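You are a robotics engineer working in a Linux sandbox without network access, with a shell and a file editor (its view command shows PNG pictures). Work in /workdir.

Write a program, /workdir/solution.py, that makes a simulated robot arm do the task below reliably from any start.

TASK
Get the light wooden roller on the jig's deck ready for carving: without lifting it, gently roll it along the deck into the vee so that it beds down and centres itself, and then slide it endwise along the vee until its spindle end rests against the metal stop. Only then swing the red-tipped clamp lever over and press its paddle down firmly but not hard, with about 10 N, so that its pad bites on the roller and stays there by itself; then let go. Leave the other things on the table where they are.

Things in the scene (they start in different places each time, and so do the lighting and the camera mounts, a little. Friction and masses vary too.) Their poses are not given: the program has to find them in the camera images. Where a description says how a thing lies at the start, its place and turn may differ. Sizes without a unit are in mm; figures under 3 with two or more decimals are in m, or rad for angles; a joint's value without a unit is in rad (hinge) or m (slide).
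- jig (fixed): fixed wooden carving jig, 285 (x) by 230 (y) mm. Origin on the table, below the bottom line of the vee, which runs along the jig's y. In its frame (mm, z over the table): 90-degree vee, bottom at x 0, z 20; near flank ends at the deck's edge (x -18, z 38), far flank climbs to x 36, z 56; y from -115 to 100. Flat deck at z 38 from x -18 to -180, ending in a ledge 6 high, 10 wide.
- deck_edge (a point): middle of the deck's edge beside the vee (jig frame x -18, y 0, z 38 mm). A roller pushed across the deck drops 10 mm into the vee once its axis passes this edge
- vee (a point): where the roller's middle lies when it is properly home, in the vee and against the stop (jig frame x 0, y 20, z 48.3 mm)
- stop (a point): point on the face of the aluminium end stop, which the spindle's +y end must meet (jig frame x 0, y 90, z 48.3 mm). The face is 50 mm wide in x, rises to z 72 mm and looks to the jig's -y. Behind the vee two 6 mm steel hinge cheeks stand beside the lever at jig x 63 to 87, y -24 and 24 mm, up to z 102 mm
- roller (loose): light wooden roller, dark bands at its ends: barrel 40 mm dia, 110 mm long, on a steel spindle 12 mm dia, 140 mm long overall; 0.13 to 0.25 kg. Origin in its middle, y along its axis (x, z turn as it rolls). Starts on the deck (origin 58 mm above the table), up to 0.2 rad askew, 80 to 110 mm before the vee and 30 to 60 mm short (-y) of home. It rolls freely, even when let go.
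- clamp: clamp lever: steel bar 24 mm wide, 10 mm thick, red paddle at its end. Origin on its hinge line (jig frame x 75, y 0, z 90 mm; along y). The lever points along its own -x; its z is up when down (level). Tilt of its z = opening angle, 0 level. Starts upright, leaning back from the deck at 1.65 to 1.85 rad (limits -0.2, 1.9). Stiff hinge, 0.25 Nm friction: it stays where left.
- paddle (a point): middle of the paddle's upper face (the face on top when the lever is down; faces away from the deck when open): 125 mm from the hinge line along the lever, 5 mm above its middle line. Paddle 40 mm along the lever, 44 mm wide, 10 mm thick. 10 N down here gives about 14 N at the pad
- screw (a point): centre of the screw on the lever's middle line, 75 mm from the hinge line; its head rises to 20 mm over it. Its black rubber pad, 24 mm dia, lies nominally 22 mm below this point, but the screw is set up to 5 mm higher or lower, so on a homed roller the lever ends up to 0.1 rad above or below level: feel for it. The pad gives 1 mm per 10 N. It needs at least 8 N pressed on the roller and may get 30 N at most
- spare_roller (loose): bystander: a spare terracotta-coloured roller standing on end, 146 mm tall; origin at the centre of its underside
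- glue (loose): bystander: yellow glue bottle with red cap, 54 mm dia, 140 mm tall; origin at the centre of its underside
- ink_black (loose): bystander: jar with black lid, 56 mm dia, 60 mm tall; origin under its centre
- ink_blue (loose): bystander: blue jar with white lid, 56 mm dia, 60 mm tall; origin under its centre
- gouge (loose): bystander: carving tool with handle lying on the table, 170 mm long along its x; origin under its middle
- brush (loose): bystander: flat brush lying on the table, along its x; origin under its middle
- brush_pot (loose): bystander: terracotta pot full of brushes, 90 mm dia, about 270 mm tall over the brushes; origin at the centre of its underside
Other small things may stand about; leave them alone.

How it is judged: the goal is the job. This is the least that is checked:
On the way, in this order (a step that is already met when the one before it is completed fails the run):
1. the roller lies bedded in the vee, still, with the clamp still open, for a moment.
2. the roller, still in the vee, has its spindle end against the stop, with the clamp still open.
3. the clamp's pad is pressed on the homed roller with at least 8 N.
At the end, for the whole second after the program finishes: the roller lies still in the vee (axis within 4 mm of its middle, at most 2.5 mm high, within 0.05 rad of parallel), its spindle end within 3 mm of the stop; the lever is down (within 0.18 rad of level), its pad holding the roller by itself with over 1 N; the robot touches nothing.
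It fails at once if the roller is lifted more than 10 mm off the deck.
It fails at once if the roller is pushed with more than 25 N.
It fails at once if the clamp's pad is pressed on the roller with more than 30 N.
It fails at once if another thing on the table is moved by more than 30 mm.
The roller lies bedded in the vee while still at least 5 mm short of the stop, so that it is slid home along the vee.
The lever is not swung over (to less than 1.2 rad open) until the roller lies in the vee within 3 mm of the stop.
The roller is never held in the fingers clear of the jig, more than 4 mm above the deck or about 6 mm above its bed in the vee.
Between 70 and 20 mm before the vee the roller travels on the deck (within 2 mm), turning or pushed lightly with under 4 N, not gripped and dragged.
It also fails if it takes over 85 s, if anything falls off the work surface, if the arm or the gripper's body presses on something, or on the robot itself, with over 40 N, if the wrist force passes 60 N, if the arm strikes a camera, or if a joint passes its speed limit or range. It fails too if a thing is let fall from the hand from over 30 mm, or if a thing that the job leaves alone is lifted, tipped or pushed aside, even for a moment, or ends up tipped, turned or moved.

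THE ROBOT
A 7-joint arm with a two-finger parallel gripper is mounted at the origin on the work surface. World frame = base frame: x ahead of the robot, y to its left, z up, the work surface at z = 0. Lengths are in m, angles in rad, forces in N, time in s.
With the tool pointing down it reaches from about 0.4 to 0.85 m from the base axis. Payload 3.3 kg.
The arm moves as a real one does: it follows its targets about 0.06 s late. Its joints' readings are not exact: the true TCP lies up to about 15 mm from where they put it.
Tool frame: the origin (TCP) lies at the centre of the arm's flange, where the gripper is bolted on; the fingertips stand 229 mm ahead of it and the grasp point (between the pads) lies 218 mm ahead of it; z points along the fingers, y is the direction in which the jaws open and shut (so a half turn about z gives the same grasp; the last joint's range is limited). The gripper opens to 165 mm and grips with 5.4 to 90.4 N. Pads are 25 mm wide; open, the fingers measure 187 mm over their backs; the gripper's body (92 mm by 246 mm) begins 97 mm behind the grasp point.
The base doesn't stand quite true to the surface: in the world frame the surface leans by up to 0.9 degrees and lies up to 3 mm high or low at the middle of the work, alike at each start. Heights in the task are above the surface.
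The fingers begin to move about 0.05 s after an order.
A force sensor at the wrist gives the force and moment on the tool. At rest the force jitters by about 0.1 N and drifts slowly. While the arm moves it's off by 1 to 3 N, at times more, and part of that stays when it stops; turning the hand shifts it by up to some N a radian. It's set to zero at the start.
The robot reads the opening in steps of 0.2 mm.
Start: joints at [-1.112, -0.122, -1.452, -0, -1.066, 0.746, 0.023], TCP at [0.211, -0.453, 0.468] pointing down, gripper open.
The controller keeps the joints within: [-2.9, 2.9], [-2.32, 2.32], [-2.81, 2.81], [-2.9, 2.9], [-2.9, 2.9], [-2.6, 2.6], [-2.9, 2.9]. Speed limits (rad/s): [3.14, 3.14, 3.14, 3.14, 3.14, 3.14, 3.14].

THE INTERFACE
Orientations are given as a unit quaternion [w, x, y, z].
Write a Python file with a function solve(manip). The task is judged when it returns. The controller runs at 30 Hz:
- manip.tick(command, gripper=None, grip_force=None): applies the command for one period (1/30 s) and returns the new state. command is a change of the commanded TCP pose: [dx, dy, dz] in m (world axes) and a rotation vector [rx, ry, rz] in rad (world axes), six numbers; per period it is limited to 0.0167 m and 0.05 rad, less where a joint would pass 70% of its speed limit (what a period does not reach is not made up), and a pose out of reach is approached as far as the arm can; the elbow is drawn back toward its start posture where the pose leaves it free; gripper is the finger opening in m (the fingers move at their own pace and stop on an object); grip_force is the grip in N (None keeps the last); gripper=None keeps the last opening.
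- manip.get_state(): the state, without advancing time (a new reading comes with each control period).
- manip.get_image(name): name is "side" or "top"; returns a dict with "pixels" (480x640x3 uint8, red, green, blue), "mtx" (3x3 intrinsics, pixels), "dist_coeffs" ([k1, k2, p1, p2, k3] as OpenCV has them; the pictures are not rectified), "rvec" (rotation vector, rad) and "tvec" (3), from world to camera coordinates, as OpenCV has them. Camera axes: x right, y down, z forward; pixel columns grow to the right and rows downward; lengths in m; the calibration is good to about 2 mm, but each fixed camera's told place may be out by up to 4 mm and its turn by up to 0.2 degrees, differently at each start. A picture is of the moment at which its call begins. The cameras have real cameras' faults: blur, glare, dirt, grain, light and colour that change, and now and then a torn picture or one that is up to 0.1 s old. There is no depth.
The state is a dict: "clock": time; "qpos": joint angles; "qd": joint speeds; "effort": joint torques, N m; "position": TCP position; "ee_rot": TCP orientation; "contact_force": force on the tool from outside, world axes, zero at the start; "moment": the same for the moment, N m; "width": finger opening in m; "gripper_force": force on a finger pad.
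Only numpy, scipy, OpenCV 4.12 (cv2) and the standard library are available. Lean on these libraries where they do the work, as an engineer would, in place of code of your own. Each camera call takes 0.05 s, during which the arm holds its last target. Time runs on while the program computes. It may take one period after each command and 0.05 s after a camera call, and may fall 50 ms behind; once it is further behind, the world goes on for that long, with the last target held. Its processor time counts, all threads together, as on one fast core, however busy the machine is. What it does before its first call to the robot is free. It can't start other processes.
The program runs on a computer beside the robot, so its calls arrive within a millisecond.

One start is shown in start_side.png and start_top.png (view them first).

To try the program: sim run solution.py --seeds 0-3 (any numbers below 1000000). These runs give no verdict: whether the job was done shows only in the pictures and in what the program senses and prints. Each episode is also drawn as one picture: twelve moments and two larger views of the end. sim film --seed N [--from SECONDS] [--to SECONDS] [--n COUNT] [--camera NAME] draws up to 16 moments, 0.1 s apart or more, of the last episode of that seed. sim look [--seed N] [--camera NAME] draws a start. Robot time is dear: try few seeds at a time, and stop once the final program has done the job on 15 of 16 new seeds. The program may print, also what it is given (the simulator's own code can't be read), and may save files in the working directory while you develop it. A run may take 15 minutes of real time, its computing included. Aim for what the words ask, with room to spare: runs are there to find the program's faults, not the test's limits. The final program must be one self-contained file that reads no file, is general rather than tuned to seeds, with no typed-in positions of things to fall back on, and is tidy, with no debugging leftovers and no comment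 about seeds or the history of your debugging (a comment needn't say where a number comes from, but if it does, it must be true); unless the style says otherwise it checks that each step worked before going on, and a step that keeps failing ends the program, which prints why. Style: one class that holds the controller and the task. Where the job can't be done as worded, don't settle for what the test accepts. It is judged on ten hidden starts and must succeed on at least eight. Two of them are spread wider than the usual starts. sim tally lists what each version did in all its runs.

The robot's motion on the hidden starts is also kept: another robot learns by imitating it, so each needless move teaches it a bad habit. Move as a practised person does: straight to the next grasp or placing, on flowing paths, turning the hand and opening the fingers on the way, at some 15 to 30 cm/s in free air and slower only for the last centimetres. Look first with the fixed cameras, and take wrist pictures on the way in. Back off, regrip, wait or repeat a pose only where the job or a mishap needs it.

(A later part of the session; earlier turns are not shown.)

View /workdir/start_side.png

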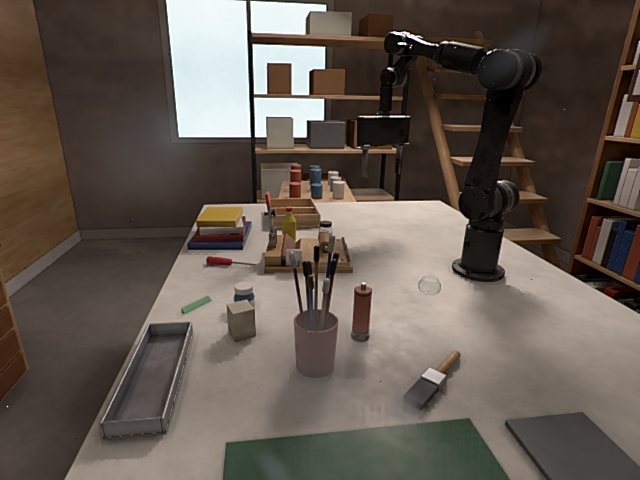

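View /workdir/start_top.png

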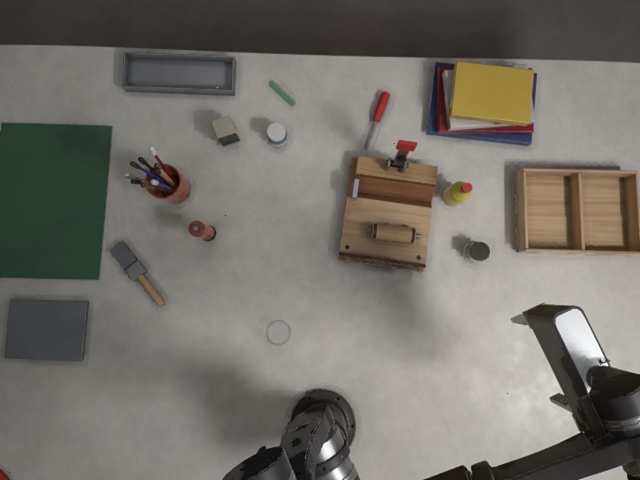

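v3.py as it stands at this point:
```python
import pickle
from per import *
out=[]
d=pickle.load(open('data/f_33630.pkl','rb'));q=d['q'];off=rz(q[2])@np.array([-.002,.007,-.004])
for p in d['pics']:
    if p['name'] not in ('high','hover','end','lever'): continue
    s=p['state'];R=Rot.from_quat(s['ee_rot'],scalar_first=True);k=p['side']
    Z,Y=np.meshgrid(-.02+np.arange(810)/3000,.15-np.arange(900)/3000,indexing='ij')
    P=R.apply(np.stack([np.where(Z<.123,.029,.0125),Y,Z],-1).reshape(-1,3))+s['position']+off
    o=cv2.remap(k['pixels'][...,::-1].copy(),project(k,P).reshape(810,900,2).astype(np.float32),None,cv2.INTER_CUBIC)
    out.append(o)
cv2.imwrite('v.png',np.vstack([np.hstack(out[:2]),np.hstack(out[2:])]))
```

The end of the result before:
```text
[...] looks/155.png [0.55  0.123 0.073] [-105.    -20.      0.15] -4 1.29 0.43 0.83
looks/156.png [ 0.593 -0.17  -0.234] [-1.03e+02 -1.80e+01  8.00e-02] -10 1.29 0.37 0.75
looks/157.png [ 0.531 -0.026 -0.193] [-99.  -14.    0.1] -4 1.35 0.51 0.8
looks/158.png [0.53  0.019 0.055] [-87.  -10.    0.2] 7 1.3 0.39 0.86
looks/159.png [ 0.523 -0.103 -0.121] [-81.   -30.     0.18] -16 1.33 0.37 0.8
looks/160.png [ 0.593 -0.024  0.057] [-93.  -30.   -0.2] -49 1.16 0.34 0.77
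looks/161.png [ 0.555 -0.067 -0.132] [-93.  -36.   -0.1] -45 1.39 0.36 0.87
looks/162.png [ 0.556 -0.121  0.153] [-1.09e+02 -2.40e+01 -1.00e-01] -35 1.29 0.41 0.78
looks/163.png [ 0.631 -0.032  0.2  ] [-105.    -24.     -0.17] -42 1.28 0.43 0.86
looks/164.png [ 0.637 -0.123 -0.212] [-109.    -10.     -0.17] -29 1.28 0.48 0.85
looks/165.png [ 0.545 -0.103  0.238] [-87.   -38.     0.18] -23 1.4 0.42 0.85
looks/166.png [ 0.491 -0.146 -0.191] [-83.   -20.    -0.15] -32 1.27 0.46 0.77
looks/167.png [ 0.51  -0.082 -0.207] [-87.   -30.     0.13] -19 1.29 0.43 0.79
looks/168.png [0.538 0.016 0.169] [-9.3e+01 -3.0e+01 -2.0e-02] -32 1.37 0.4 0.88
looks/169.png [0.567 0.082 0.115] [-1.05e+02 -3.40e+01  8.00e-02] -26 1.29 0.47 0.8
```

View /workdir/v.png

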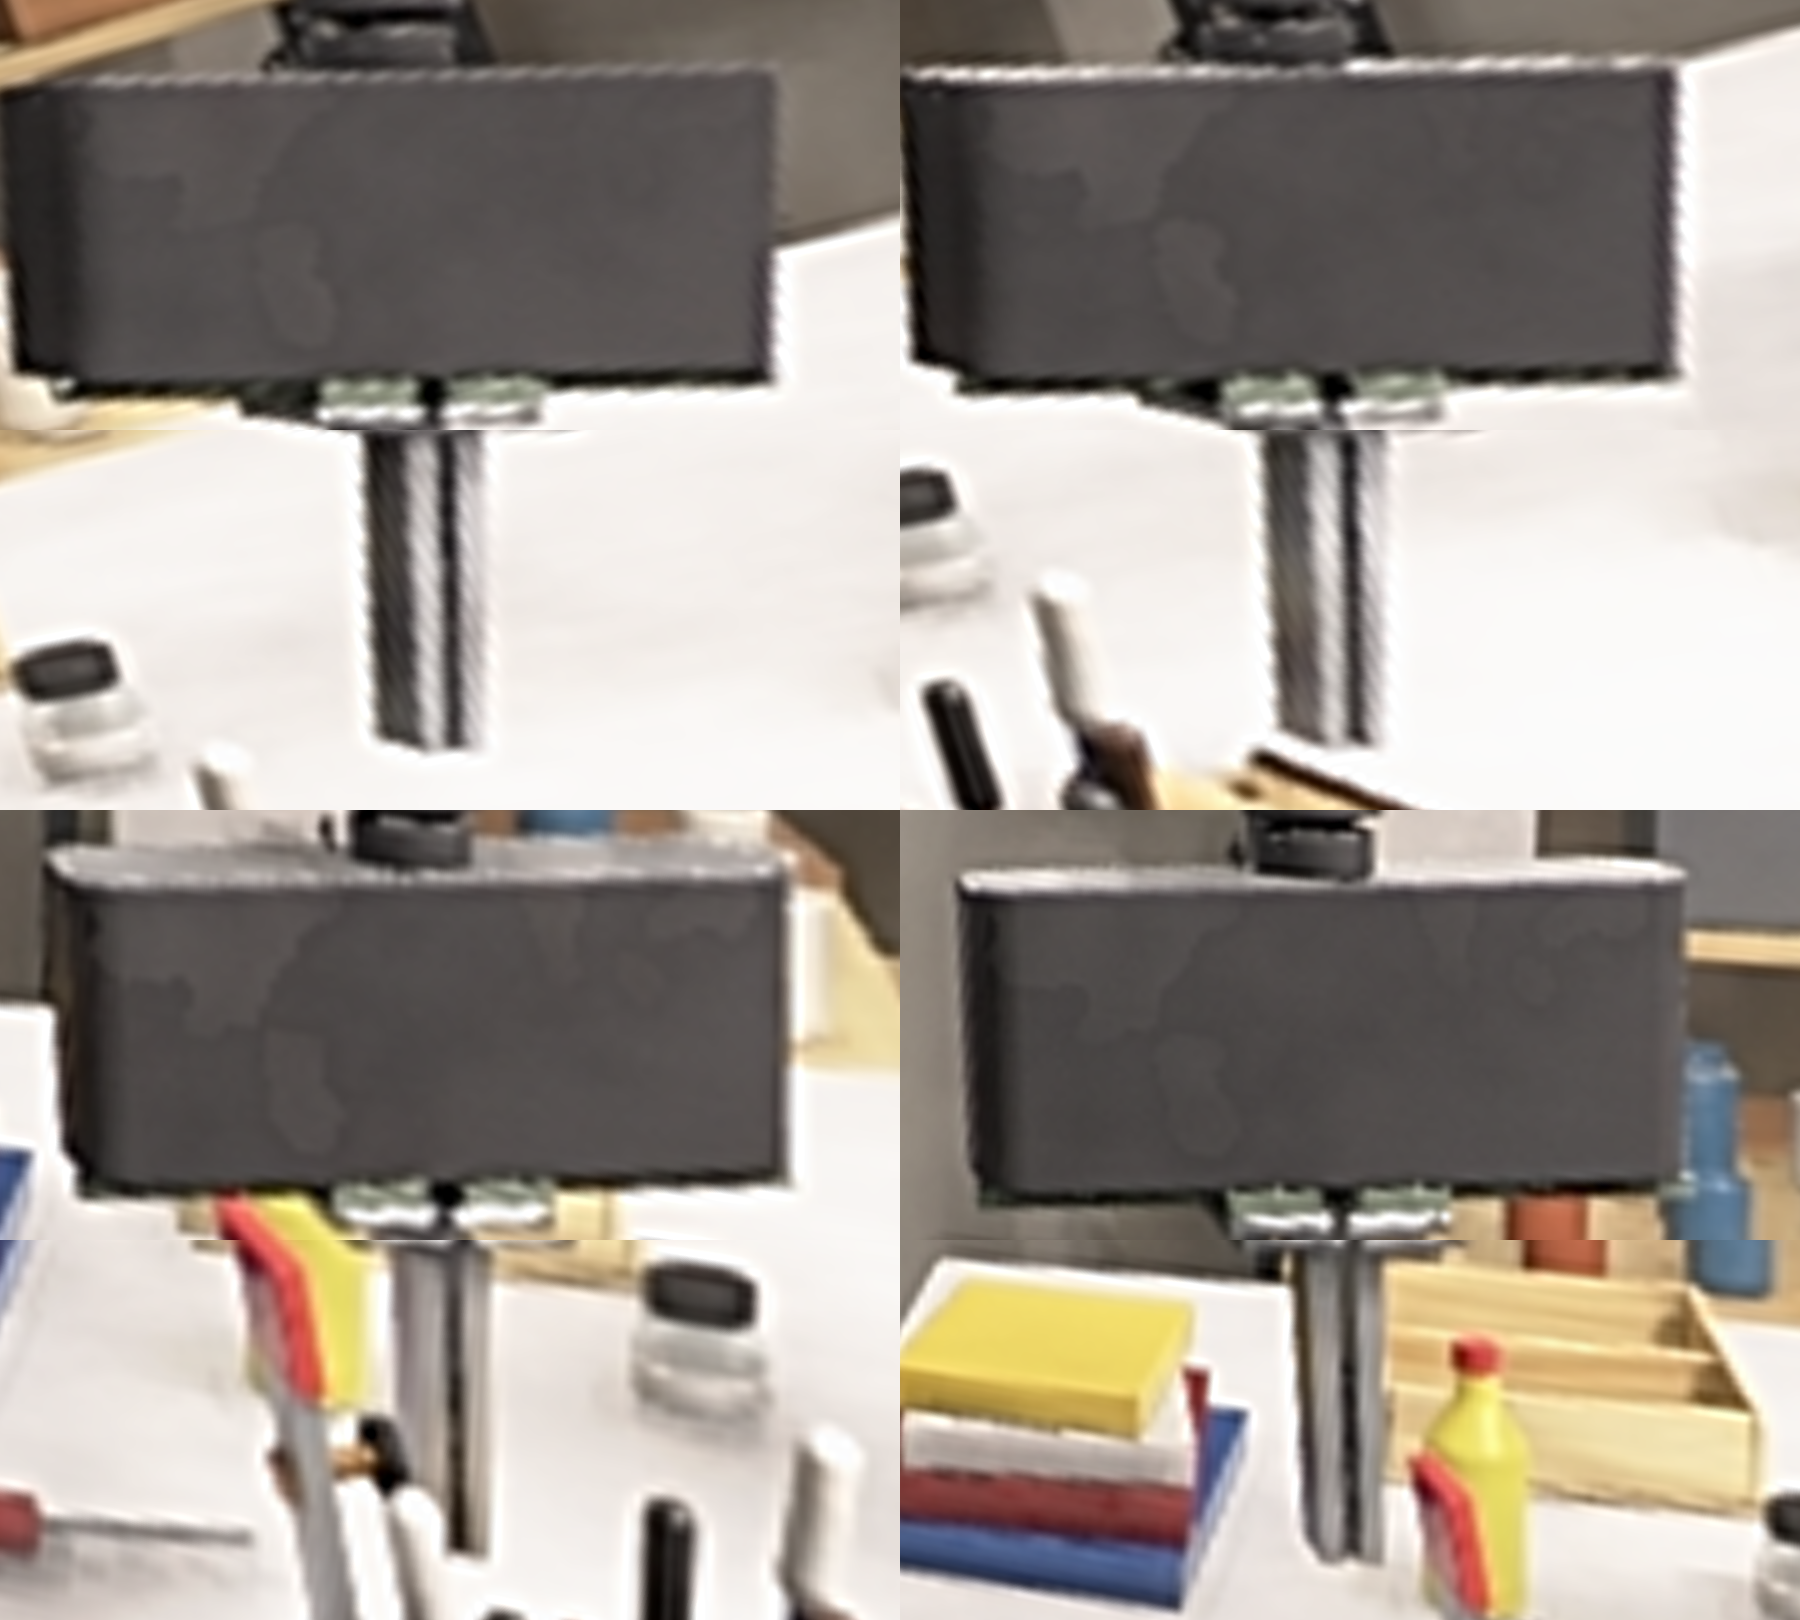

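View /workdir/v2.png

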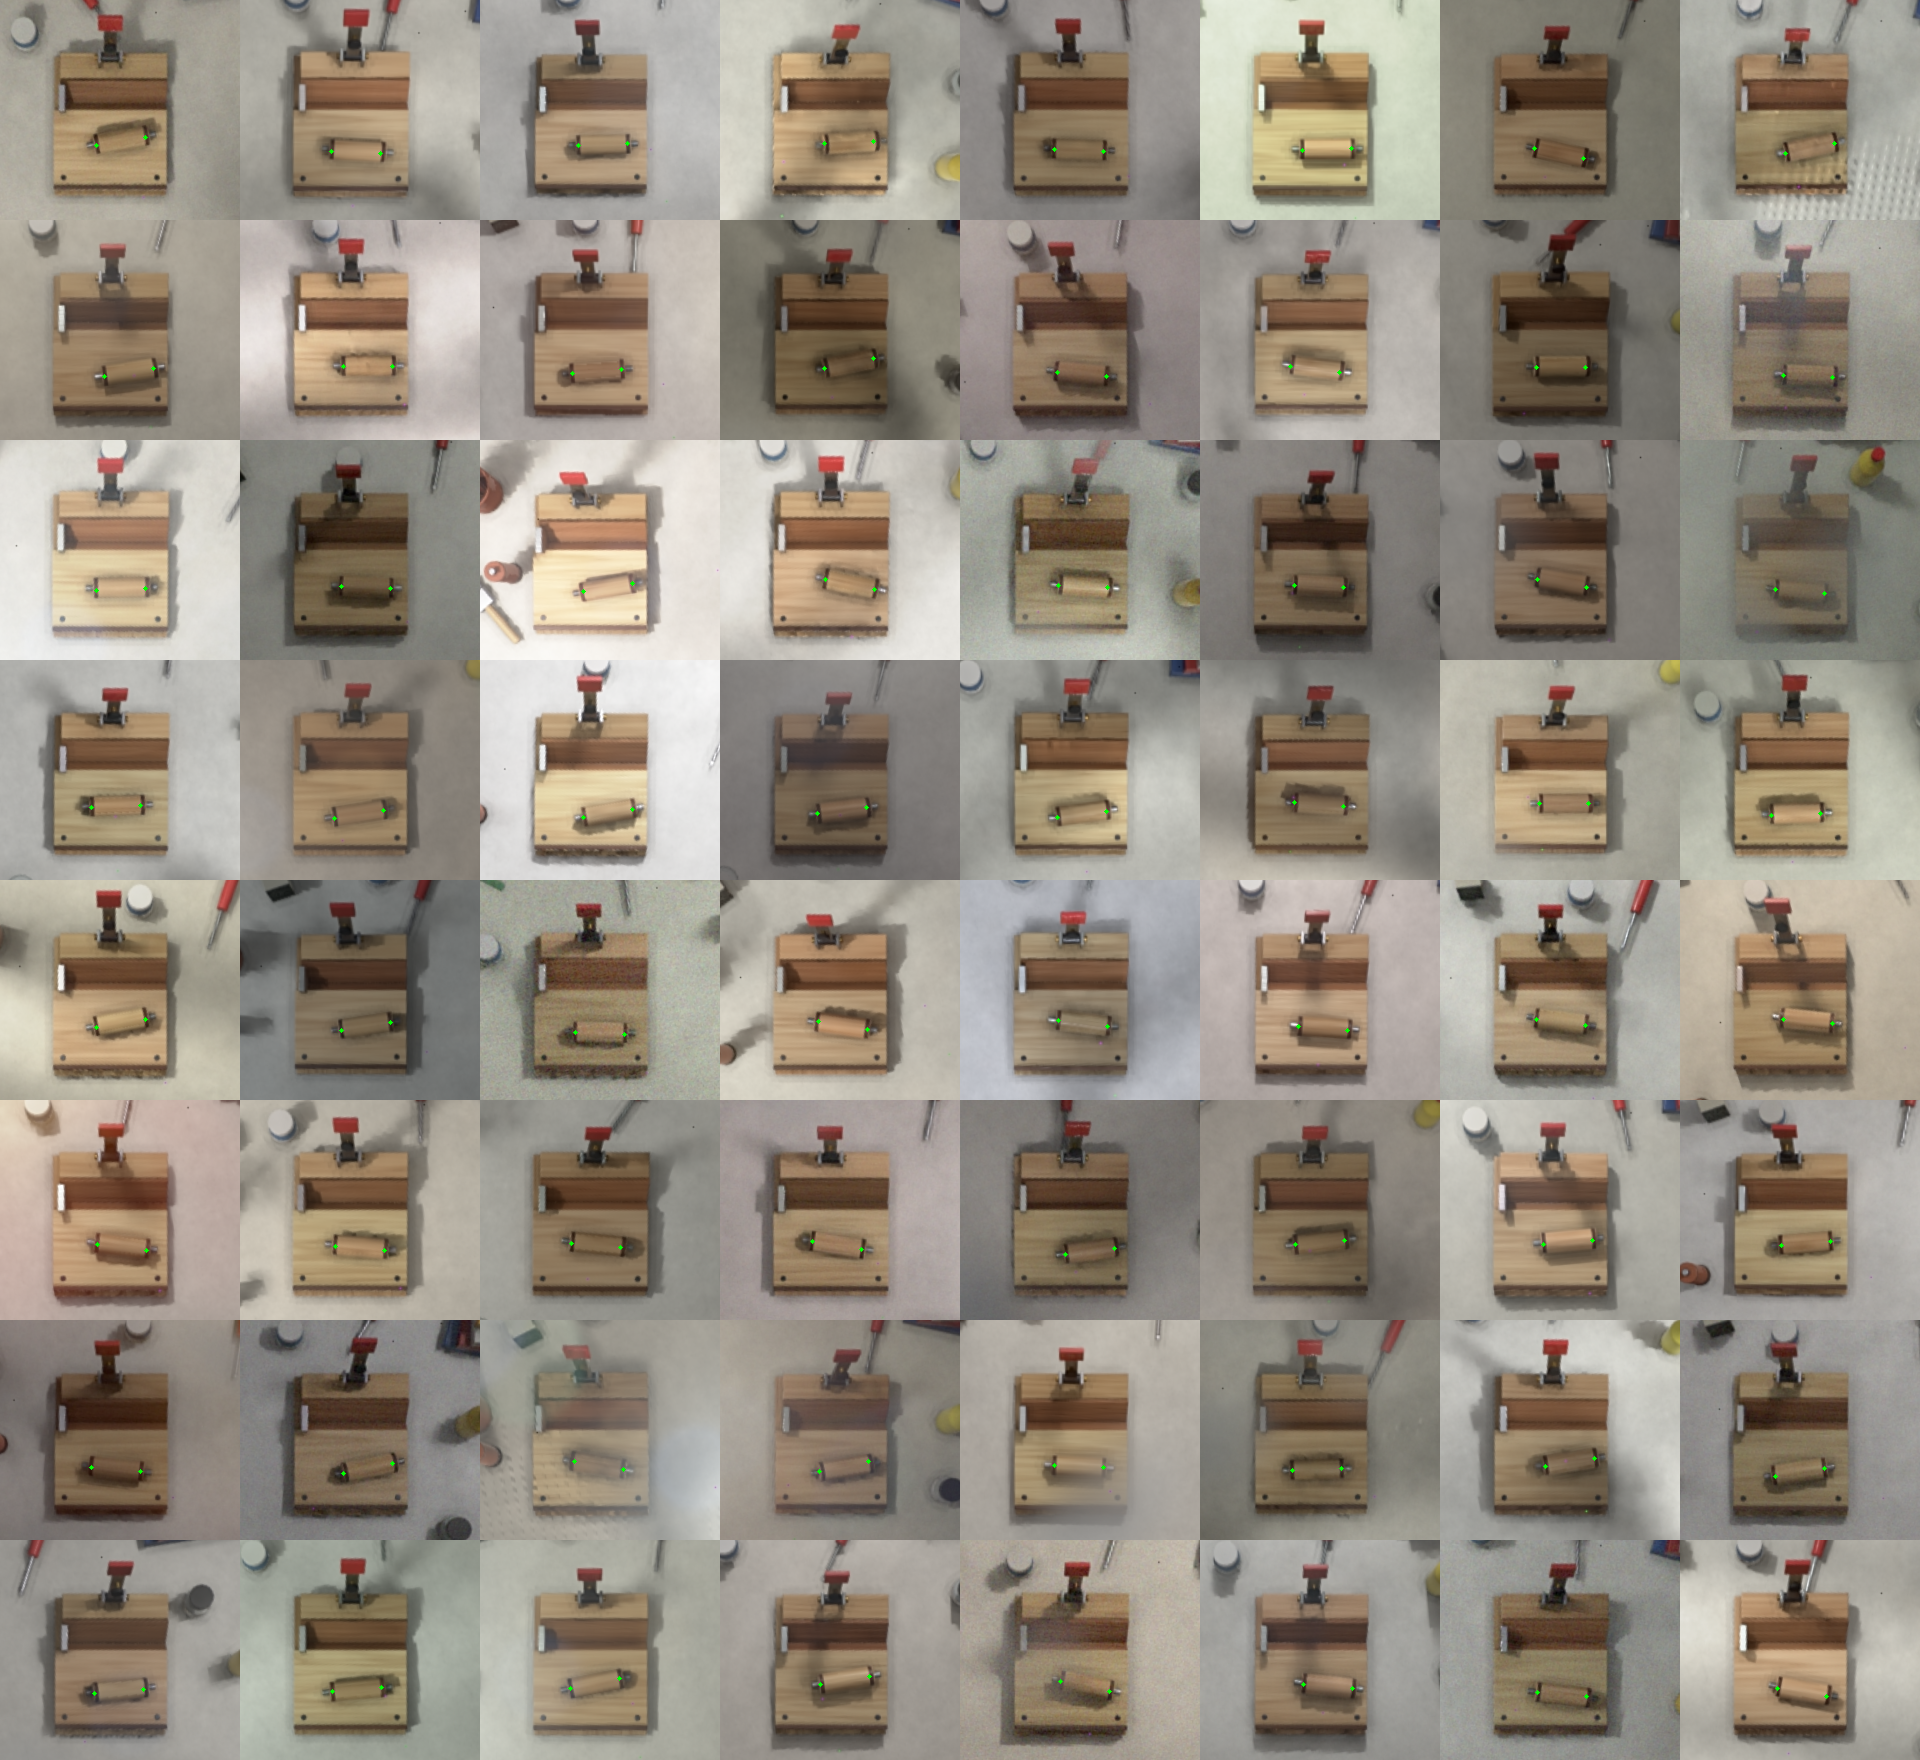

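```bash
cd /workdir; cat > fk.py <<'E'
import pickle,numpy as np
from scipy.optimize import least_squares
from scipy.spatial.transform import Rotation as Rot
L=[l for f in('e','f') for l in pickle.load(open('data/%s_33630.pkl'%f,'rb'))['log']][::4]
Q=np.array([l['qpos'] for l in L]);P=np.array([l['position'] for l in L]);Z=Rot.from_quat([l['ee_rot'] for l in L],scalar_first=True).apply([0,0,1])
r=P[:,0]*np.cos(Q[:,0])+P[:,1]*np.sin(Q[:,0]); zr=Z[:,0]*np.cos(Q[:,0])+Z[:,1]*np.sin(Q[:,0])
A=np.c_[Q[:,[1,2,4,5]],np.ones(len(Q))];t=np.arctan2(zr,Z[:,2])%(2*np.pi);c=np.linalg.lstsq(A,t,rcond=None)[0];print(c)
sg=np.round(c[:4])
def B(q):
    a=np.cumsum(np.atleast_2d(q)*sg,1);return np.c_[np.ones(len(a)),np.exp(1j*a)]
w=P[:,2]+1j*r;k=np.linalg.lstsq(B(Q[:,[1,2,4,5]]),w,rcond=None)[0];print(k.round(3),abs(k),abs(B(Q[:,[1,2,4,5]])@k-w).max())
q0=np.array([-.122,-1.452,-1.066,.746])
for rt,z,lean in[(.45,.046,.35),(.35,.046,.35),(.30,.046,.35),(.27,.046,.35),(.72,.215,0),(.8,.215,0),(.85,.215,0),(.88,.215,0)]:
    tg=z+.229*np.cos(lean)+1j*(rt-.229*np.sin(lean))
    def f(q):
        e=(B(q)@k)[0]-tg;return np.r_[1e3*e.real,1e3*e.imag,300*(q@sg+c[4]-(np.pi-lean)),.1*(q-q0)]
    s=least_squares(f,q0);print(rt,s.x.round(2),s.fun[:3].round(1))
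print(Q.min(0),Q.max(0))
E
python3 fk.py
```

```text
[ 1.00042041e+00 -9.99389128e-01 -1.00275403e+00  9.98903377e-01
 -9.85528573e-04]
[0.237+0.002j 0.368-0.j    0.466-0.001j 0.137+0.001j 0.145+0.001j] [0.23724478 0.36750457 0.46551057 0.13690514 0.14533122] 0.0006884662196905673
0.45 [-0.62 -2.24 -0.99  0.19] [0. 0. 0.]
0.35 [-0.97 -2.38 -1.23  0.15] [0. 0. 0.]
0.3 [-1.15 -2.43 -1.39  0.12] [0. 0. 0.]
0.27 [-1.27 -2.46 -1.49  0.11] [0. 0. 0.]
0.72 [ 0.43 -0.93 -0.82  0.96] [-0. -0. -0.]
0.8 [ 0.66 -0.66 -0.68  1.15] [-0. -0. -0.]
0.85 [ 0.83 -0.44 -0.53  1.34] [-0. -0. -0.]
0.88 [ 0.97 -0.28 -0.37  1.52] [-0. -0. -0.]
[-1.11005378 -0.6991217  -2.23363922 -0.00717397 -1.20700315  0.18754698
 -0.39657954] [ 0.29454323  0.47512433 -0.88068912  0.15076508 -0.80786839  0.97837627
  1.60281019]
```

```bash
cd /workdir; cat > solution.py <<'E'
"""Roll a roller into a jig's vee, slide it against the stop and clamp it.

The shut fingers do all the work by pushing.  The top camera finds the jig, the
roller and the lever; both cameras then see where the hand really is, and the
wrist sensor feels the deck, the stop and the bite of the pad.

Points are in the jig's frame, in mm, unless they are called "world" (m).
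A hand pose is (x, y, z, lean, turn): the point between the fingertips, how far
the hand leans back from the vee, and its turn about the vertical.
"""
import cv2
import numpy as np
from scipy.interpolate import BSpline
from scipy.spatial.transform import Rotation

DT = 1 / 30
MM = 1e-3
X, Y, Z = np.eye(3)

# Jig, roller and lever
DECK_Z = 38.0
LEDGE_X = -170.0
BED_Z = 48.3
HOME_Y = 20.0
RADIUS = 20.0
HALF_SPINDLE = 70.0
BAND_Y = 49.5
HINGE = np.array([75.0, 0.0, 90.0])
PADDLE_R = 125.0
PADDLE_END = 145.0

# Hand, in the tool's frame
TIP = np.array([0.0, 0.0, 229.0])
HALF_THICK = 11.0            # shut fingers, in the jaws' direction
HALF_WIDE = 12.5
PLATE_Z = 5.0                # the bright plate on top of the gripper's body
JAWS_ALONG_X = Rotation.from_matrix([[0, 1, 0], [1, 0, 0], [0, 0, -1]])

# Leaning fingers meet the barrel below its axis, so it rolls instead of skidding.
LEAN = 0.35
HEEL = HALF_THICK * np.sin(LEAN)   # the leaning fingers' lowest edge, below the tip
SWERVE = -0.15               # turns the body's front end away from the open lever
ROLL_END_X = -38.0           # roller past the deck's edge, fingers short of its bed
SLIDE_Z = 42.0
PRESS_N = 10.0
BUMP_N = 15.0
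ACCEL = 600.0                # mm/s^2
TRIES = 3


class StepFailed(Exception):
    """A step of the job can't be completed."""


class RollerClamper:
    """The controller and the task."""

    def __init__(self, manip):
        self.manip = manip
        self.state = manip.get_state()
        self.target = self.state["position"].copy()
        self.target_rot = self.hand_rot()
        self.origin = np.zeros(3)            # the jig, in the world
        self.jig_rot = Rotation.identity()
        self.pose = None                     # the hand pose last commanded
        self.bias = np.zeros(3)              # true fingertip less its reading
        self.loads = []                      # force on the fingertips at each period
        self.roller = None                   # x, y, skew
        self.lever = None                    # opening angle

    # ------------------------------------------------------------------ the job

    def run(self):
        try:
            self.insist(self.survey, "the jig and its roller can't be seen")
            self.insist(self.roll_into_vee, "the roller doesn't bed down in the vee")
            self.insist(self.slide_to_stop, "the roller doesn't reach the stop")
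            self.insist(self.clamp, "the pad doesn't bite on the roller")
            print("Done: the roller is home and clamped.")
        except StepFailed as why:
            print(f"Stopped: {why}.")

    @staticmethod
    def insist(step, why):
        if not any(step(attempt) for attempt in range(TRIES)):
            raise StepFailed(why)

    def survey(self, _attempt):
        """Find the jig, the roller and the lever before the arm hides them."""
        view = self.look("top", 3)
        if not self.find_jig(view):
            return False
        self.roller = self.find_roller(view)
        self.lever = self.find_lever(view)
        turn = (self.jig_rot.inv() * self.hand_rot() * JAWS_ALONG_X.inv()).as_rotvec()[2]
        self.pose = np.r_[self.tip(), 0.0, turn]
        return self.roller is not None

    def roll_into_vee(self, attempt):
        """Come down behind the roller, feel for the deck and roll it over the edge."""
        if attempt:
            self.stand_back_and_look()
            if self.is_bedded(self.roller):
                return True
        x, y, skew = self.roller
        # Midway between ledge and barrel where it is tight, else just behind the barrel.
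        start_x = max((LEDGE_X + x - RADIUS) / 2 + 1, x - RADIUS - HALF_THICK - 12)

        def at(tip_x, z):
            return [tip_x, y + (tip_x - x) * np.tan(skew), z, LEAN, skew]

        via = [] if attempt else [self.way_round_base(at(start_x, 0))]
        self.glide(via + [at(start_x, 200 - 70 * bool(attempt)), at(start_x, 100)], 280)
        start_x = float(start_x)
        self.insist(self.find_hand, "the hand can't be seen over the jig")

        touch_z = DECK_Z + HEEL
        self.glide([at(start_x, 80), at(start_x, touch_z + 13)], 150, end_speed=18)
        if not self.feel(-Z, 30, 18, 2.5):
            return False
        error = touch_z - self.tip()[2]
        if abs(error) > 15:
            return False
        self.shift_bias(error * Z)

        roll_z = touch_z + 4
        self.glide([at(start_x, roll_z), at(start_x + 12, roll_z), at(ROLL_END_X, roll_z)],
                   55, limit=6.0)
        expected_y = y - x * np.tan(skew)
        for _ in range(TRIES):
            self.hold(5)
            seen = self.find_bedded_roller(self.look("top"), expected_y)
            if self.is_bedded(seen):
                self.roller = seen
                return True
        return False

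    def slide_to_stop(self, attempt):
        """Step round to the spindle's free end and push it along the vee to the stop."""
        home = HOME_Y - HALF_SPINDLE - HALF_WIDE
        if attempt:
            self.stand_back_and_look()
            if not self.is_bedded(self.roller):
                raise StepFailed("the roller has left the vee")
        start = self.roller[1] - HALF_SPINDLE - HALF_WIDE - 10
        x, y, z, lean, turn = self.pose
        # The hand comes upright only once its body is past the lever.
        self.glide([[x - 8, y - 10, z + 14, lean, turn],
                    [-46, min(start + 30, -55), max(z, 62), 0.8 * lean, SWERVE / 2],
                    [-30, start, 66, 0.2 * lean, SWERVE],
                    [0, start, 62, 0, SWERVE],
                    [0, start, SLIDE_Z, 0, SWERVE]], 180)
        self.hold(2)
        free = self.resting_load()
        stopped = self.feel(Y, home - 9 - start, 45, 5.0, free) or self.feel(Y, 22, 15, 4.5, free)
        error = home - self.tip()[1]
        if not stopped or abs(error) > 9:
            return False
        self.shift_bias(error * Y)
        return True

    def clamp(self, _attempt):
        """Go behind the lever, swing it over, press the paddle and let go."""
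        x, y, z, _, turn = self.pose
        behind = max(self.on_lever(self.lever, PADDLE_END, 0, 5)[0], HINGE[0] + 5) + HALF_THICK + 15
        top = HINGE[2] + PADDLE_R - 3
        begun = len(self.loads)
        self.glide([[x, min(y - 10, -20), z + 4, 0, turn],
                    [x, -74, z + 45, 0, SWERVE],
                    [behind + 4, -66, top - 10, 0, SWERVE],
                    [behind + 10, 0, top, 0, 0],
                    [behind - 4, 0, top, 0, 0]], 250, end_speed=90)
        free = np.median(self.loads[begun + 8:], axis=0)

        # The fingers' leading edge follows the paddle; near level they sit on its middle.
        arc = [np.r_[self.on_lever(angle, PADDLE_R - 2, 0, 5) + X * HALF_THICK * min(1, angle), 0, 0]
               for angle in np.linspace(np.pi / 2, 0.15, 12)]
        self.glide(arc, 150, end_speed=25)
        if not self.feel(-Z, 45, 25, 4.0, free):
            return False
        force = self.press(free)
        angle = (self.tip()[2] - HINGE[2] - 5) / PADDLE_R
        bitten = abs(force - PRESS_N) < 2 and abs(angle) < 0.18

        # Easing off slowly leaves the pad squeezed by the hinge's friction.
        for _ in range(15):
            self.command(self.pose + [0, 0, 15 * DT, 0, 0])
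        self.glide([self.pose + [0, 0, 40, 0, 0]], 150)
        self.hold(3)
        print(f"Paddle pressed with {force:.1f} N, lever {angle:+.2f} rad from level.")
        return bitten and np.linalg.norm(self.resting_load() - free) < 4

    def press(self, free):
        """Bring the force on the paddle up to PRESS_N; return the force reached."""
        for _ in range(60):
            force = (self.resting_load() - free)[2]
            if force > PRESS_N - 0.5:
                break
            speed = np.clip(1.5 * (PRESS_N - force), 2.0, 12.0)
            self.command(self.pose - [0, 0, speed * DT, 0, 0])
        self.hold(6)
        return (self.resting_load() - free)[2]

    def stand_back_and_look(self):
        """After a mishap: lift the hand out of the picture and find the roller again."""
        x, y, _, lean, turn = self.pose
        self.glide([[x - 3, y - 5, 110, lean, turn], [-90, y, 130, lean, turn],
                    [-200, -130, 190, 0, 0]], 200, limit=25.0)
        self.hold(4)
        self.roller = self.find_roller(self.look("top", 3))
        if self.roller is None:
            raise StepFailed("the roller is lost from sight")

    def way_round_base(self, goal):
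        """A high pose halfway to the goal that keeps the hand away from the robot's base."""
        ends = self.to_world([self.pose[:3], goal[:3]])[:, :2]
        middle = ends.mean(axis=0)
        middle *= np.linalg.norm(ends, axis=1).mean() / np.linalg.norm(middle)
        x, y, _ = self.to_jig(np.r_[middle, 0.0])
        return [x, y, self.pose[2], goal[3] / 2, (self.pose[4] + goal[4]) / 2]

    @staticmethod
    def is_bedded(roller):
        return roller is not None and abs(roller[0]) < 6 and abs(roller[2]) < 0.08

    @staticmethod
    def on_lever(angle, along, y, above):
        """Points on the lever, given from its hinge and its middle line."""
        c, s = np.cos(angle), np.sin(angle)
        return HINGE + np.stack(np.broadcast_arrays(above * s - along * c, y, along * s + above * c), -1)

    # ------------------------------------------------------------ moving, feeling

    def to_world(self, points):
        return np.asarray(points) * MM @ self.jig_rot.as_matrix().T + self.origin

    def to_jig(self, world):
        return (world - self.origin) @ self.jig_rot.as_matrix() / MM

    def hand_rot(self):
        return Rotation.from_quat(self.state["ee_rot"], scalar_first=True)

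    def on_hand(self, points):
        """Where the arm's readings put points of the tool's frame."""
        rot = (self.jig_rot.inv() * self.hand_rot()).as_matrix()
        return self.to_jig(self.state["position"]) + np.asarray(points) @ rot.T

    def tip(self):
        return self.on_hand(TIP) + self.bias

    def shift_bias(self, change):
        """Correct where the fingertips are believed to be, without moving them."""
        self.bias = self.bias + change
        self.pose = self.pose + np.r_[change, 0, 0]

    def command(self, pose):
        """Command a hand pose for one period and note the force on the fingertips."""
        self.pose = np.array(pose, float)
        rot = self.jig_rot * Rotation.from_euler("yz", [-pose[3], pose[4]]) * JAWS_ALONG_X
        target = self.to_world(self.pose[:3] - self.bias) - rot.apply(TIP * MM)
        step = np.r_[target - self.target, (rot * self.target_rot.inv()).as_rotvec()]
        self.state = self.manip.tick(step, gripper=0.0, grip_force=20.0)
        self.target, self.target_rot = target, rot
        # Across the fingers the moment gives the force with far less noise.
        axis = self.hand_rot().apply(Z)
        load = (np.cross(self.state["moment"], axis) / (TIP[2] * MM)
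                + axis * (axis @ self.state["contact_force"]))
        self.loads.append(self.jig_rot.inv().apply(load))

    def hold(self, periods):
        for _ in range(periods):
            self.command(self.pose)

    def resting_load(self):
        return np.mean(self.loads[-2:], axis=0)

    def glide(self, poses, speed, end_speed=0.0, limit=BUMP_N):
        """Flow past the poses to the last one, slowing for bends; stop on a bump."""
        points = np.vstack([self.pose, poses])
        degree = min(2, len(points) - 1)
        knots = np.r_[[0] * degree, np.linspace(0, 1, len(points) - degree + 1), [1] * degree]
        path = BSpline(knots, points, degree)(np.linspace(0, 1, 240))
        steps = np.diff(path, axis=0) * [1, 1, 1, 200, 200]     # a radian counts as 200 mm
        length = np.linalg.norm(steps, axis=1) + 1e-9
        bend = np.linalg.norm(np.diff(steps / length[:, None], axis=0), axis=1) / length[1:]
        allowed = np.r_[self.speed_along(steps[0] / length[0]),
                        np.minimum(speed, np.sqrt(1.5 * ACCEL / (bend + 1e-9))), end_speed] ** 2
        gain = 2 * ACCEL * np.r_[0, np.cumsum(length)]
        allowed = np.minimum.accumulate(allowed - gain) + gain
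        allowed = np.minimum.accumulate((allowed + gain)[::-1])[::-1] - gain
        pace = np.sqrt(np.maximum(allowed, 1e-6))
        times = np.r_[0, np.cumsum(2 * length / (pace[:-1] + pace[1:]))]
        for t in np.linspace(0, times[-1], int(np.ceil(times[-1] / DT)) + 1)[1:]:
            self.command([np.interp(t, times, column) for column in path.T])
            if len(self.loads) > 3 and np.linalg.norm(self.loads[-3:], axis=1).min() > limit:
                raise StepFailed("the hand has run into something")

    def feel(self, direction, distance, speed, force, free=None):
        """Move straight until something resists with the force; False if nothing does."""
        if free is None:
            free = np.median(self.loads[-8:], axis=0)
        periods = max(1, round(distance / (speed * DT)))
        for _ in range(periods):
            self.command(self.pose + np.r_[direction * distance / periods, 0, 0])
            if (free - self.loads[-1]) @ direction > force:
                self.hold(2)
                if (free - self.loads[-1]) @ direction > force:
                    return True
        return False

    # --------------------------------------------------------------------- seeing

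    def look(self, camera, count=1):
        """A picture (the median of several) as log-ratio channels that ignore exposure."""
        shots = [self.manip.get_image(camera) for _ in range(count)]
        self.state = self.manip.get_state()
        stack = np.array([shot["pixels"] for shot in shots])
        pixels = stack[0] if count == 1 else stack.sum(0, np.int16) - stack.min(0) - stack.max(0)
        rgb = cv2.GaussianBlur(pixels.astype(np.float32), (0, 0), 0.6) + 8
        red, green, blue = cv2.split(cv2.log(rgb))
        return dict(shots[0], light=(red + green + blue) / 3, warm=red - blue, red=red - green)

    def project(self, view, points):
        """Pixels of points; a grid is too large for cv2.projectPoints and its Jacobian."""
        cam = self.to_world(points) @ cv2.Rodrigues(view["rvec"])[0].T + np.ravel(view["tvec"])
        x, y = cam[..., 0] / cam[..., 2], cam[..., 1] / cam[..., 2]
        k1, k2, p1, p2, k3 = view["dist_coeffs"]
        r2 = x * x + y * y
        radial = 1 + r2 * (k1 + r2 * (k2 + r2 * k3))
        seen = np.stack([x * radial + 2 * p1 * x * y + p2 * (r2 + 2 * x * x),
                         y * radial + 2 * p2 * x * y + p1 * (r2 + 2 * y * y)], -1)
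        return (seen * np.diag(view["mtx"])[:2] + view["mtx"][:2, 2]).astype(np.float32)

    def camera_place(self, view):
        return self.to_jig(-cv2.Rodrigues(view["rvec"])[0].T @ np.ravel(view["tvec"]))

    @staticmethod
    def sample(image, pixels):
        return cv2.remap(image, pixels, None, cv2.INTER_LINEAR, borderMode=cv2.BORDER_REPLICATE)

    @staticmethod
    def grid(*axes):
        return np.stack(np.meshgrid(*axes, indexing="ij"), -1)

    @staticmethod
    def edge(channel, start, end, rise, count):
        """Pairs of points along a line: the channel is higher at +rise than at -rise."""
        line = np.linspace(start, end, count)
        return channel, line + rise, line - np.asarray(rise)

    def align(self, view, edges, place, spans, steps):
        """Search the parameters of place(points, parameters) that best lay edges on a view.

        The search is on a grid of the given steps within +-spans, then on a finer one.
        Returns the parameters and the mean contrast, from -1 to 1, found there.
        """
        points = np.concatenate([e[1] for e in edges] + [e[2] for e in edges])
        channels = np.tile(np.concatenate([[e[0]] * len(e[1]) for e in edges]), 2)
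        best, spans, steps = np.zeros(len(spans)), np.array(spans, float), np.array(steps, float)
        for _ in range(2):
            pixels = self.project(view, place(points, best))
            slopes = np.array([self.project(view, place(points, best + step)) - pixels
                               for step in np.diag(steps)])
            moves = self.grid(*[np.arange(-n, n + 1, dtype=np.float32) for n in np.round(spans / steps)])
            moves = moves.reshape(-1, len(steps))
            contrast = 0
            for name in np.unique(channels):
                chosen = channels == name
                values = self.sample(view[name], pixels[chosen] + np.tensordot(moves, slopes[:, chosen], 1))
                high, low = np.split(values, 2, axis=1)
                contrast = contrast + np.nansum(np.tanh((high - low) / 0.5), axis=1)
            best = best + moves[np.argmax(contrast)] * steps
            spans, steps = 1.5 * steps, steps / 4
        return best, 2 * contrast.max() / len(points)

    @staticmethod
    def moved(points, x, y, turn):
        return Rotation.from_euler("z", turn).apply(points) + [x, y, 0]

    def find_jig(self, view):
        """Match a plan of the jig over the arm's reach, then fit the jig's edges."""
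        self.origin, self.jig_rot = np.zeros(3), Rotation.identity()
        cell, half, centre = 6.0, 30, -45.0
        table = self.grid(np.arange(170, 900, cell), np.arange(-520, 520, cell), [DECK_Z])[:, :, 0]
        pixels = self.project(view, table)
        warm, light = self.sample(view["warm"], pixels), self.sample(view["light"], pixels)
        light -= cv2.GaussianBlur(light, (0, 0), 5)
        u, v = self.grid(*[np.arange(-half, half + 1) * cell] * 2).transpose(2, 0, 1)
        matches = []
        for turn in np.arange(-1.0, 1.01, 0.08):
            x, y = np.cos(turn) * u + np.sin(turn) * v + centre, np.cos(turn) * v - np.sin(turn) * u
            wood = np.float32((x > -188) & (x < 98) & (abs(y) < 115))
            dark = wood * (((x > -18) & (x < 41)) | (abs(x - LEDGE_X + 5) < 6))
            shade = wood * (cv2.GaussianBlur(dark, (0, 0), 5) - dark)
            fit = (cv2.matchTemplate(warm, wood, cv2.TM_CCOEFF_NORMED)
                   + cv2.matchTemplate(light, shade, cv2.TM_CCOEFF_NORMED))
            _, score, _, (column, row) = cv2.minMaxLoc(fit)
            matches.append((score, turn, row + half, column + half))
        score, turn, row, column = max(matches)
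        self.jig_rot = Rotation.from_euler("z", turn)
        self.origin = (table[row, column] * [1, 1, 0] - self.jig_rot.apply(centre * X)) * MM

        edges = [self.edge("light", (-18, -105, 38), (-18, 80, 38), -3 * X, 30),
                 self.edge("light", (41, -105, 56), (41, 80, 56), 3 * X, 20),
                 self.edge("light", (LEDGE_X, -105, 44), (LEDGE_X, 105, 44), 3 * X, 24),
                 self.edge("warm", (-160, -115, 38), (-25, -115, 38), 3 * Y, 18),
                 self.edge("warm", (-160, 115, 38), (-25, 115, 38), -3 * Y, 18),
                 self.edge("warm", (45, -115, 56), (86, -115, 56), 3 * Y, 6),
                 self.edge("warm", (91, -105, 56), (91, -45, 56), -3 * X, 6),
                 self.edge("warm", (91, 45, 56), (91, 95, 56), -3 * X, 6)]
        for y in (-95, 95):      # the deck's two dark screws
            screw = np.tile([-155.0, y, DECK_Z], (4, 1))
            edges.append(("light", screw + 8 * np.array([X, Y, -X, -Y]), screw))
        (x, y, turn), contrast = self.align(view, edges, lambda p, q: self.moved(p, *q),
                                            (12, 12, 0.075), (2, 2, 0.015))
        self.origin = self.to_world([x, y, 0])
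        self.jig_rot = self.jig_rot * Rotation.from_euler("z", turn)
        return score > 0.7 and contrast > 0.1

    def find_roller(self, view):
        """The roller's (x, y, skew) anywhere on the jig, by its two dark bands."""
        cell, rows, columns = 2.0, 18, 33
        plane = self.grid(np.arange(-185, 50, cell), np.arange(-150, 120, cell), [66.0])[:, :, 0]
        light = self.sample(view["light"], self.project(view, plane))
        light -= cv2.blur(light, (11, 1))
        u, v = self.grid(np.arange(-rows, rows + 1) * cell,
                         np.arange(-columns, columns + 1) * cell).transpose(2, 0, 1)
        matches = []
        for skew in np.arange(-0.4, 0.41, 0.025):
            x, y = np.cos(skew) * u + np.sin(skew) * v, np.cos(skew) * v - np.sin(skew) * u
            bands = np.float32(np.exp(-((abs(y) - BAND_Y) / 4.2) ** 2) * np.clip((RADIUS - abs(x)) / 3, 0, 1))
            fit = cv2.matchTemplate(light, cv2.blur(bands, (11, 1)) - bands, cv2.TM_CCOEFF_NORMED)
            _, score, _, (column, row) = cv2.minMaxLoc(fit)
            matches.append((score, *plane[row + rows, column + columns, :2], skew))
        score, *roller = max(matches)
        return np.array(roller) if score > 0.45 else None

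    def find_bedded_roller(self, view, expected_y):
        """The roller's (x, y, 0) in or near the vee, by whichever end the hand leaves in sight."""
        body = self.on_hand(self.grid([-32, 32], [-126, 126], [PLATE_Z, 112]).reshape(-1, 3))
        outline = cv2.convexHull(np.int32(self.project(view, body + self.bias).round()))
        for name in ("light", "warm"):
            cv2.fillConvexPoly(view[name], outline, np.nan)
        edges = []
        for end in (-Y, Y):
            band = np.array([[x, 0, np.sqrt(RADIUS ** 2 - x ** 2)] for x in np.linspace(-16, 16, 8)])
            band = band + BAND_Y * end
            spindle = np.linspace(60 * end, 67 * end, 4) + 3 * Z
            edges += [("light", band - 7 * end, band),
                      ("warm", spindle + 11 * X, spindle), ("warm", spindle - 11 * X, spindle)]
        (x, y), contrast = self.align(view, edges, lambda p, q: p + [q[0], expected_y + q[1], BED_Z],
                                      (24, 26), (2, 2))
        return np.array([x, expected_y + y, 0.0]) if contrast > 0.1 else None

    def find_lever(self, view):
        """The open lever's angle from its red paddle; its limit if the paddle is indistinct."""
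        edges = [self.edge("red", (PADDLE_END, -18, 5), (PADDLE_END, 18, 5), (-3, 0, -3), 8),
                 self.edge("red", (105, -18, -5), (105, 18, -5), (3, 0, 3), 8)]
        (change,), contrast = self.align(view, edges, lambda p, q: self.on_lever(1.72 + q[0], *p.T),
                                         (0.2,), (0.02,))
        return min(1.72 + change, 1.9) if contrast > 0.15 else 1.9

    def find_hand(self, _attempt):
        """Measure the arm's error: pitch and height from the side, place from above."""
        self.hold(3)
        side, top = self.look("side"), self.look("top")
        flange = self.on_hand(np.zeros(3))

        def placed(points, x, y, z, pitch):
            return flange + [x, y, z] + Rotation.from_euler("y", pitch).apply(self.on_hand(points) - flange)

        (x_side, z, pitch), side_contrast = self.align(
            side, self.hand_side_edges(side), lambda p, q: placed(p, q[0], 0, q[1], q[2]),
            (24, 22, 0.05), (2, 2, 0.0125))
        (x, y), top_contrast = self.align(
            top, self.hand_top_edges(), lambda p, q: placed(p, q[0], q[1], z, pitch), (24, 24), (1.5, 1.5))
        if min(side_contrast, top_contrast) < 0.1 or abs(x - x_side) > 15:
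            return False
        self.shift_bias(placed(TIP, x, y, z, pitch) - self.tip())
        return True

    def hand_side_edges(self, view):
        """The dark body's outline, the finger carriages and the seam between the fingers."""
        edges = [self.edge("light", (29, -100, PLATE_Z), (29, 100, PLATE_Z), -3 * Z, 20),
                 self.edge("light", (29, -105, 110), (29, -45, 110), 3 * Z, 10),
                 self.edge("light", (29, 72, 110), (29, 105, 110), 3 * Z, 8)]
        sight = (self.jig_rot.inv() * self.hand_rot()).inv().apply(self.camera_place(view) - self.tip())
        for sign in (-1, 1):
            outward = sign * np.cross(Z, sight) / np.linalg.norm(sight[:2])
            rim = np.sign(outward) * [12, 106, 0] + 17 * outward     # a rounded corner
            seam = np.linspace((HALF_WIDE, 0, 132), (HALF_WIDE, 0, 224), 16)
            edges += [self.edge("light", rim + 15 * Z, rim + 95 * Z, 3 * outward, 10),
                      self.edge("light", (29, 9 * sign, 106), (29, 31 * sign, 106), 3 * Z, 4),
                      ("light", seam + 5.5 * sign * Y, seam)]
        return edges

    @staticmethod
    def hand_top_edges():
        """The dark rim round the front half of the body's top plate."""
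        rim = [((27.2 * sign, y), (sign, 0)) for sign in (-1, 1) for y in np.linspace(50, 104, 10)]
        rim += [((x, 121.2), (0, 1)) for x in np.linspace(-11, 11, 10)]
        rim += [((11.2 * np.sign(a) + 16 * np.sin(a), 105.2 + 16 * np.cos(a)), (np.sin(a), np.cos(a)))
                for a in np.linspace(-1.3, 1.3, 12)]
        points, outward = np.pad(np.array(rim), ((0, 0), (0, 0), (0, 1))).transpose(1, 0, 2)
        points = points + PLATE_Z * Z
        return [("light", points - 4.5 * outward, points),
                ("light", (points + 4.5 * outward)[:20], points[:20])]


def solve(manip):
    RollerClamper(manip).run()
E
python3 - <<'E'
s=open('/workdir/solution.py').read()
s=s.replace("allowed = np.r_[self.speed_along(steps[0] / length[0]),","allowed = np.r_[max(0.0, self.velocity @ steps[0, :3] / length[0]),")
s=s.replace("        self.pose = np.array(pose, float)\n","        self.velocity = (np.asarray(pose) - self.pose)[:3] / DT\n        self.pose = np.array(pose, float)\n")
s=s.replace("        self.bias = np.zeros(3)  ","        self.velocity = np.zeros(3)\n        self.bias = np.zeros(3)  ")
s=s.replace("        start_x = float(start_x)\n","")
open('/workdir/solution.py','w').write(s)
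E
cat > devtail.py <<'E'


import pickle
class Dev(RollerClamper):
    def __init__(s,m):
        super().__init__(m);s.log=[];s.views=[];s.marks=[]
    def command(s,pose):
        super().command(pose);s.log.append(dict(s.state,pose=s.pose.copy(),tip=s.tip(),load=s.loads[-1]))
    def look(s,c,count=1):
        v=super().look(c,count)
        s.views.append(dict(cam=c,view={k:v[k] for k in('pixels','mtx','dist_coeffs','rvec','tvec')},state=s.state,bias=s.bias.copy()));return v
    def align(s,view,edges,place,spans,steps):
        r=super().align(view,edges,place,spans,steps);print('  align',round(s.state['clock'],2),r[0].round(3),round(float(r[1]),2))
        s.views[-1].setdefault('fits',[]).append(s.project(view,place(np.concatenate([e[2] for e in edges]),r[0])));return r
    def shift_bias(s,c):
        super().shift_bias(c);print('  bias',round(s.state['clock'],2),c.round(1),s.bias.round(1))
def solve(manip):
    d=Dev(manip)
    try:
        r0=d.find_roller
        def fr(v):
            r=r0(v);print('  roller',r, None if r is None else round(r[1]-r[0]*r[2],1),'jig',d.origin.round(3),d.jig_rot.as_rotvec()[2].round(2));return r
        d.find_roller=fr
        d.run()
    finally:
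        n='data/r_%d.pkl'%int(abs(d.views[0]['view']['tvec'][0])*1e6);print(n)
        pickle.dump(dict(log=d.log,views=d.views,origin=d.origin,rot=d.jig_rot.as_rotvec()),open(n,'wb'))
E
cat > off.py <<'E'
import pickle,time,glob,cv2,numpy as np
from solution import *
class M:
    def __init__(s,st,ims): s.st=st;s.ims=ims
    def get_state(s): return s.st
    def get_image(s,c): return s.ims[c]
    def tick(s,*a,**k): return s.st
class T(RollerClamper):
    def align(s,*a):
        t=time.time();r=super().align(*a);print('  ',r[0].round(3),round(float(r[1]),2),round(time.time()-t,3));return r
if __name__=='__main__':
    d=pickle.load(open('data/f_33630.pkl','rb'));P={p['name']:p for p in d['pics']}
    m=M(P['start']['state'],P['start']);c=T(m);t=time.time();print(c.survey(0),time.time()-t,c.origin,c.jig_rot.as_rotvec(),c.roller,c.lever,c.pose)
    for n in('high','hover','touch','pushed'):
        m.st=P[n]['state'];m.ims=P[n];print(n,c.find_hand(0),c.bias)
    print(c.find_bedded_roller(c.look('top'),-28))
E
python3 off.py
```

```text
   [-0.5    5.    -0.011] 0.63 0.027
   [0.015] 0.88 0.002
True 0.1141810417175293 [0.56538519 0.1571031  0.        ] [0.      0.      0.26875] [-1.03e+02 -2.60e+01 -2.50e-02] 1.7349999999999999 [-5.01950890e+02 -4.94253070e+02  2.37385772e+02  0.00000000e+00
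  1.70299280e-01]
   [-2.    -6.     0.025] 0.75 0.08
   [-3.375  6.75 ] 0.72 0.004
high True [-8.7803052   6.75       -7.88585719]
   [-2.5   -5.5    0.028] 0.86 0.019
   [-4.125  7.125] 0.66 0.003
hover True [-10.21093771   7.125       -7.60713779]
   [-3.    -4.5    0.031] 0.86 0.015
   [-4.5    7.125] 0.61 0.003
touch True [-11.26294124   7.125       -6.83884032]
   [-3.5   -5.5    0.025] 0.61 0.014
   [-5.25  6.75] 0.49 0.003
pushed True [-10.65413425   6.75        -7.38921211]
   [-6.  0.] 0.51 0.002
[ -6. -28.   0.]
```

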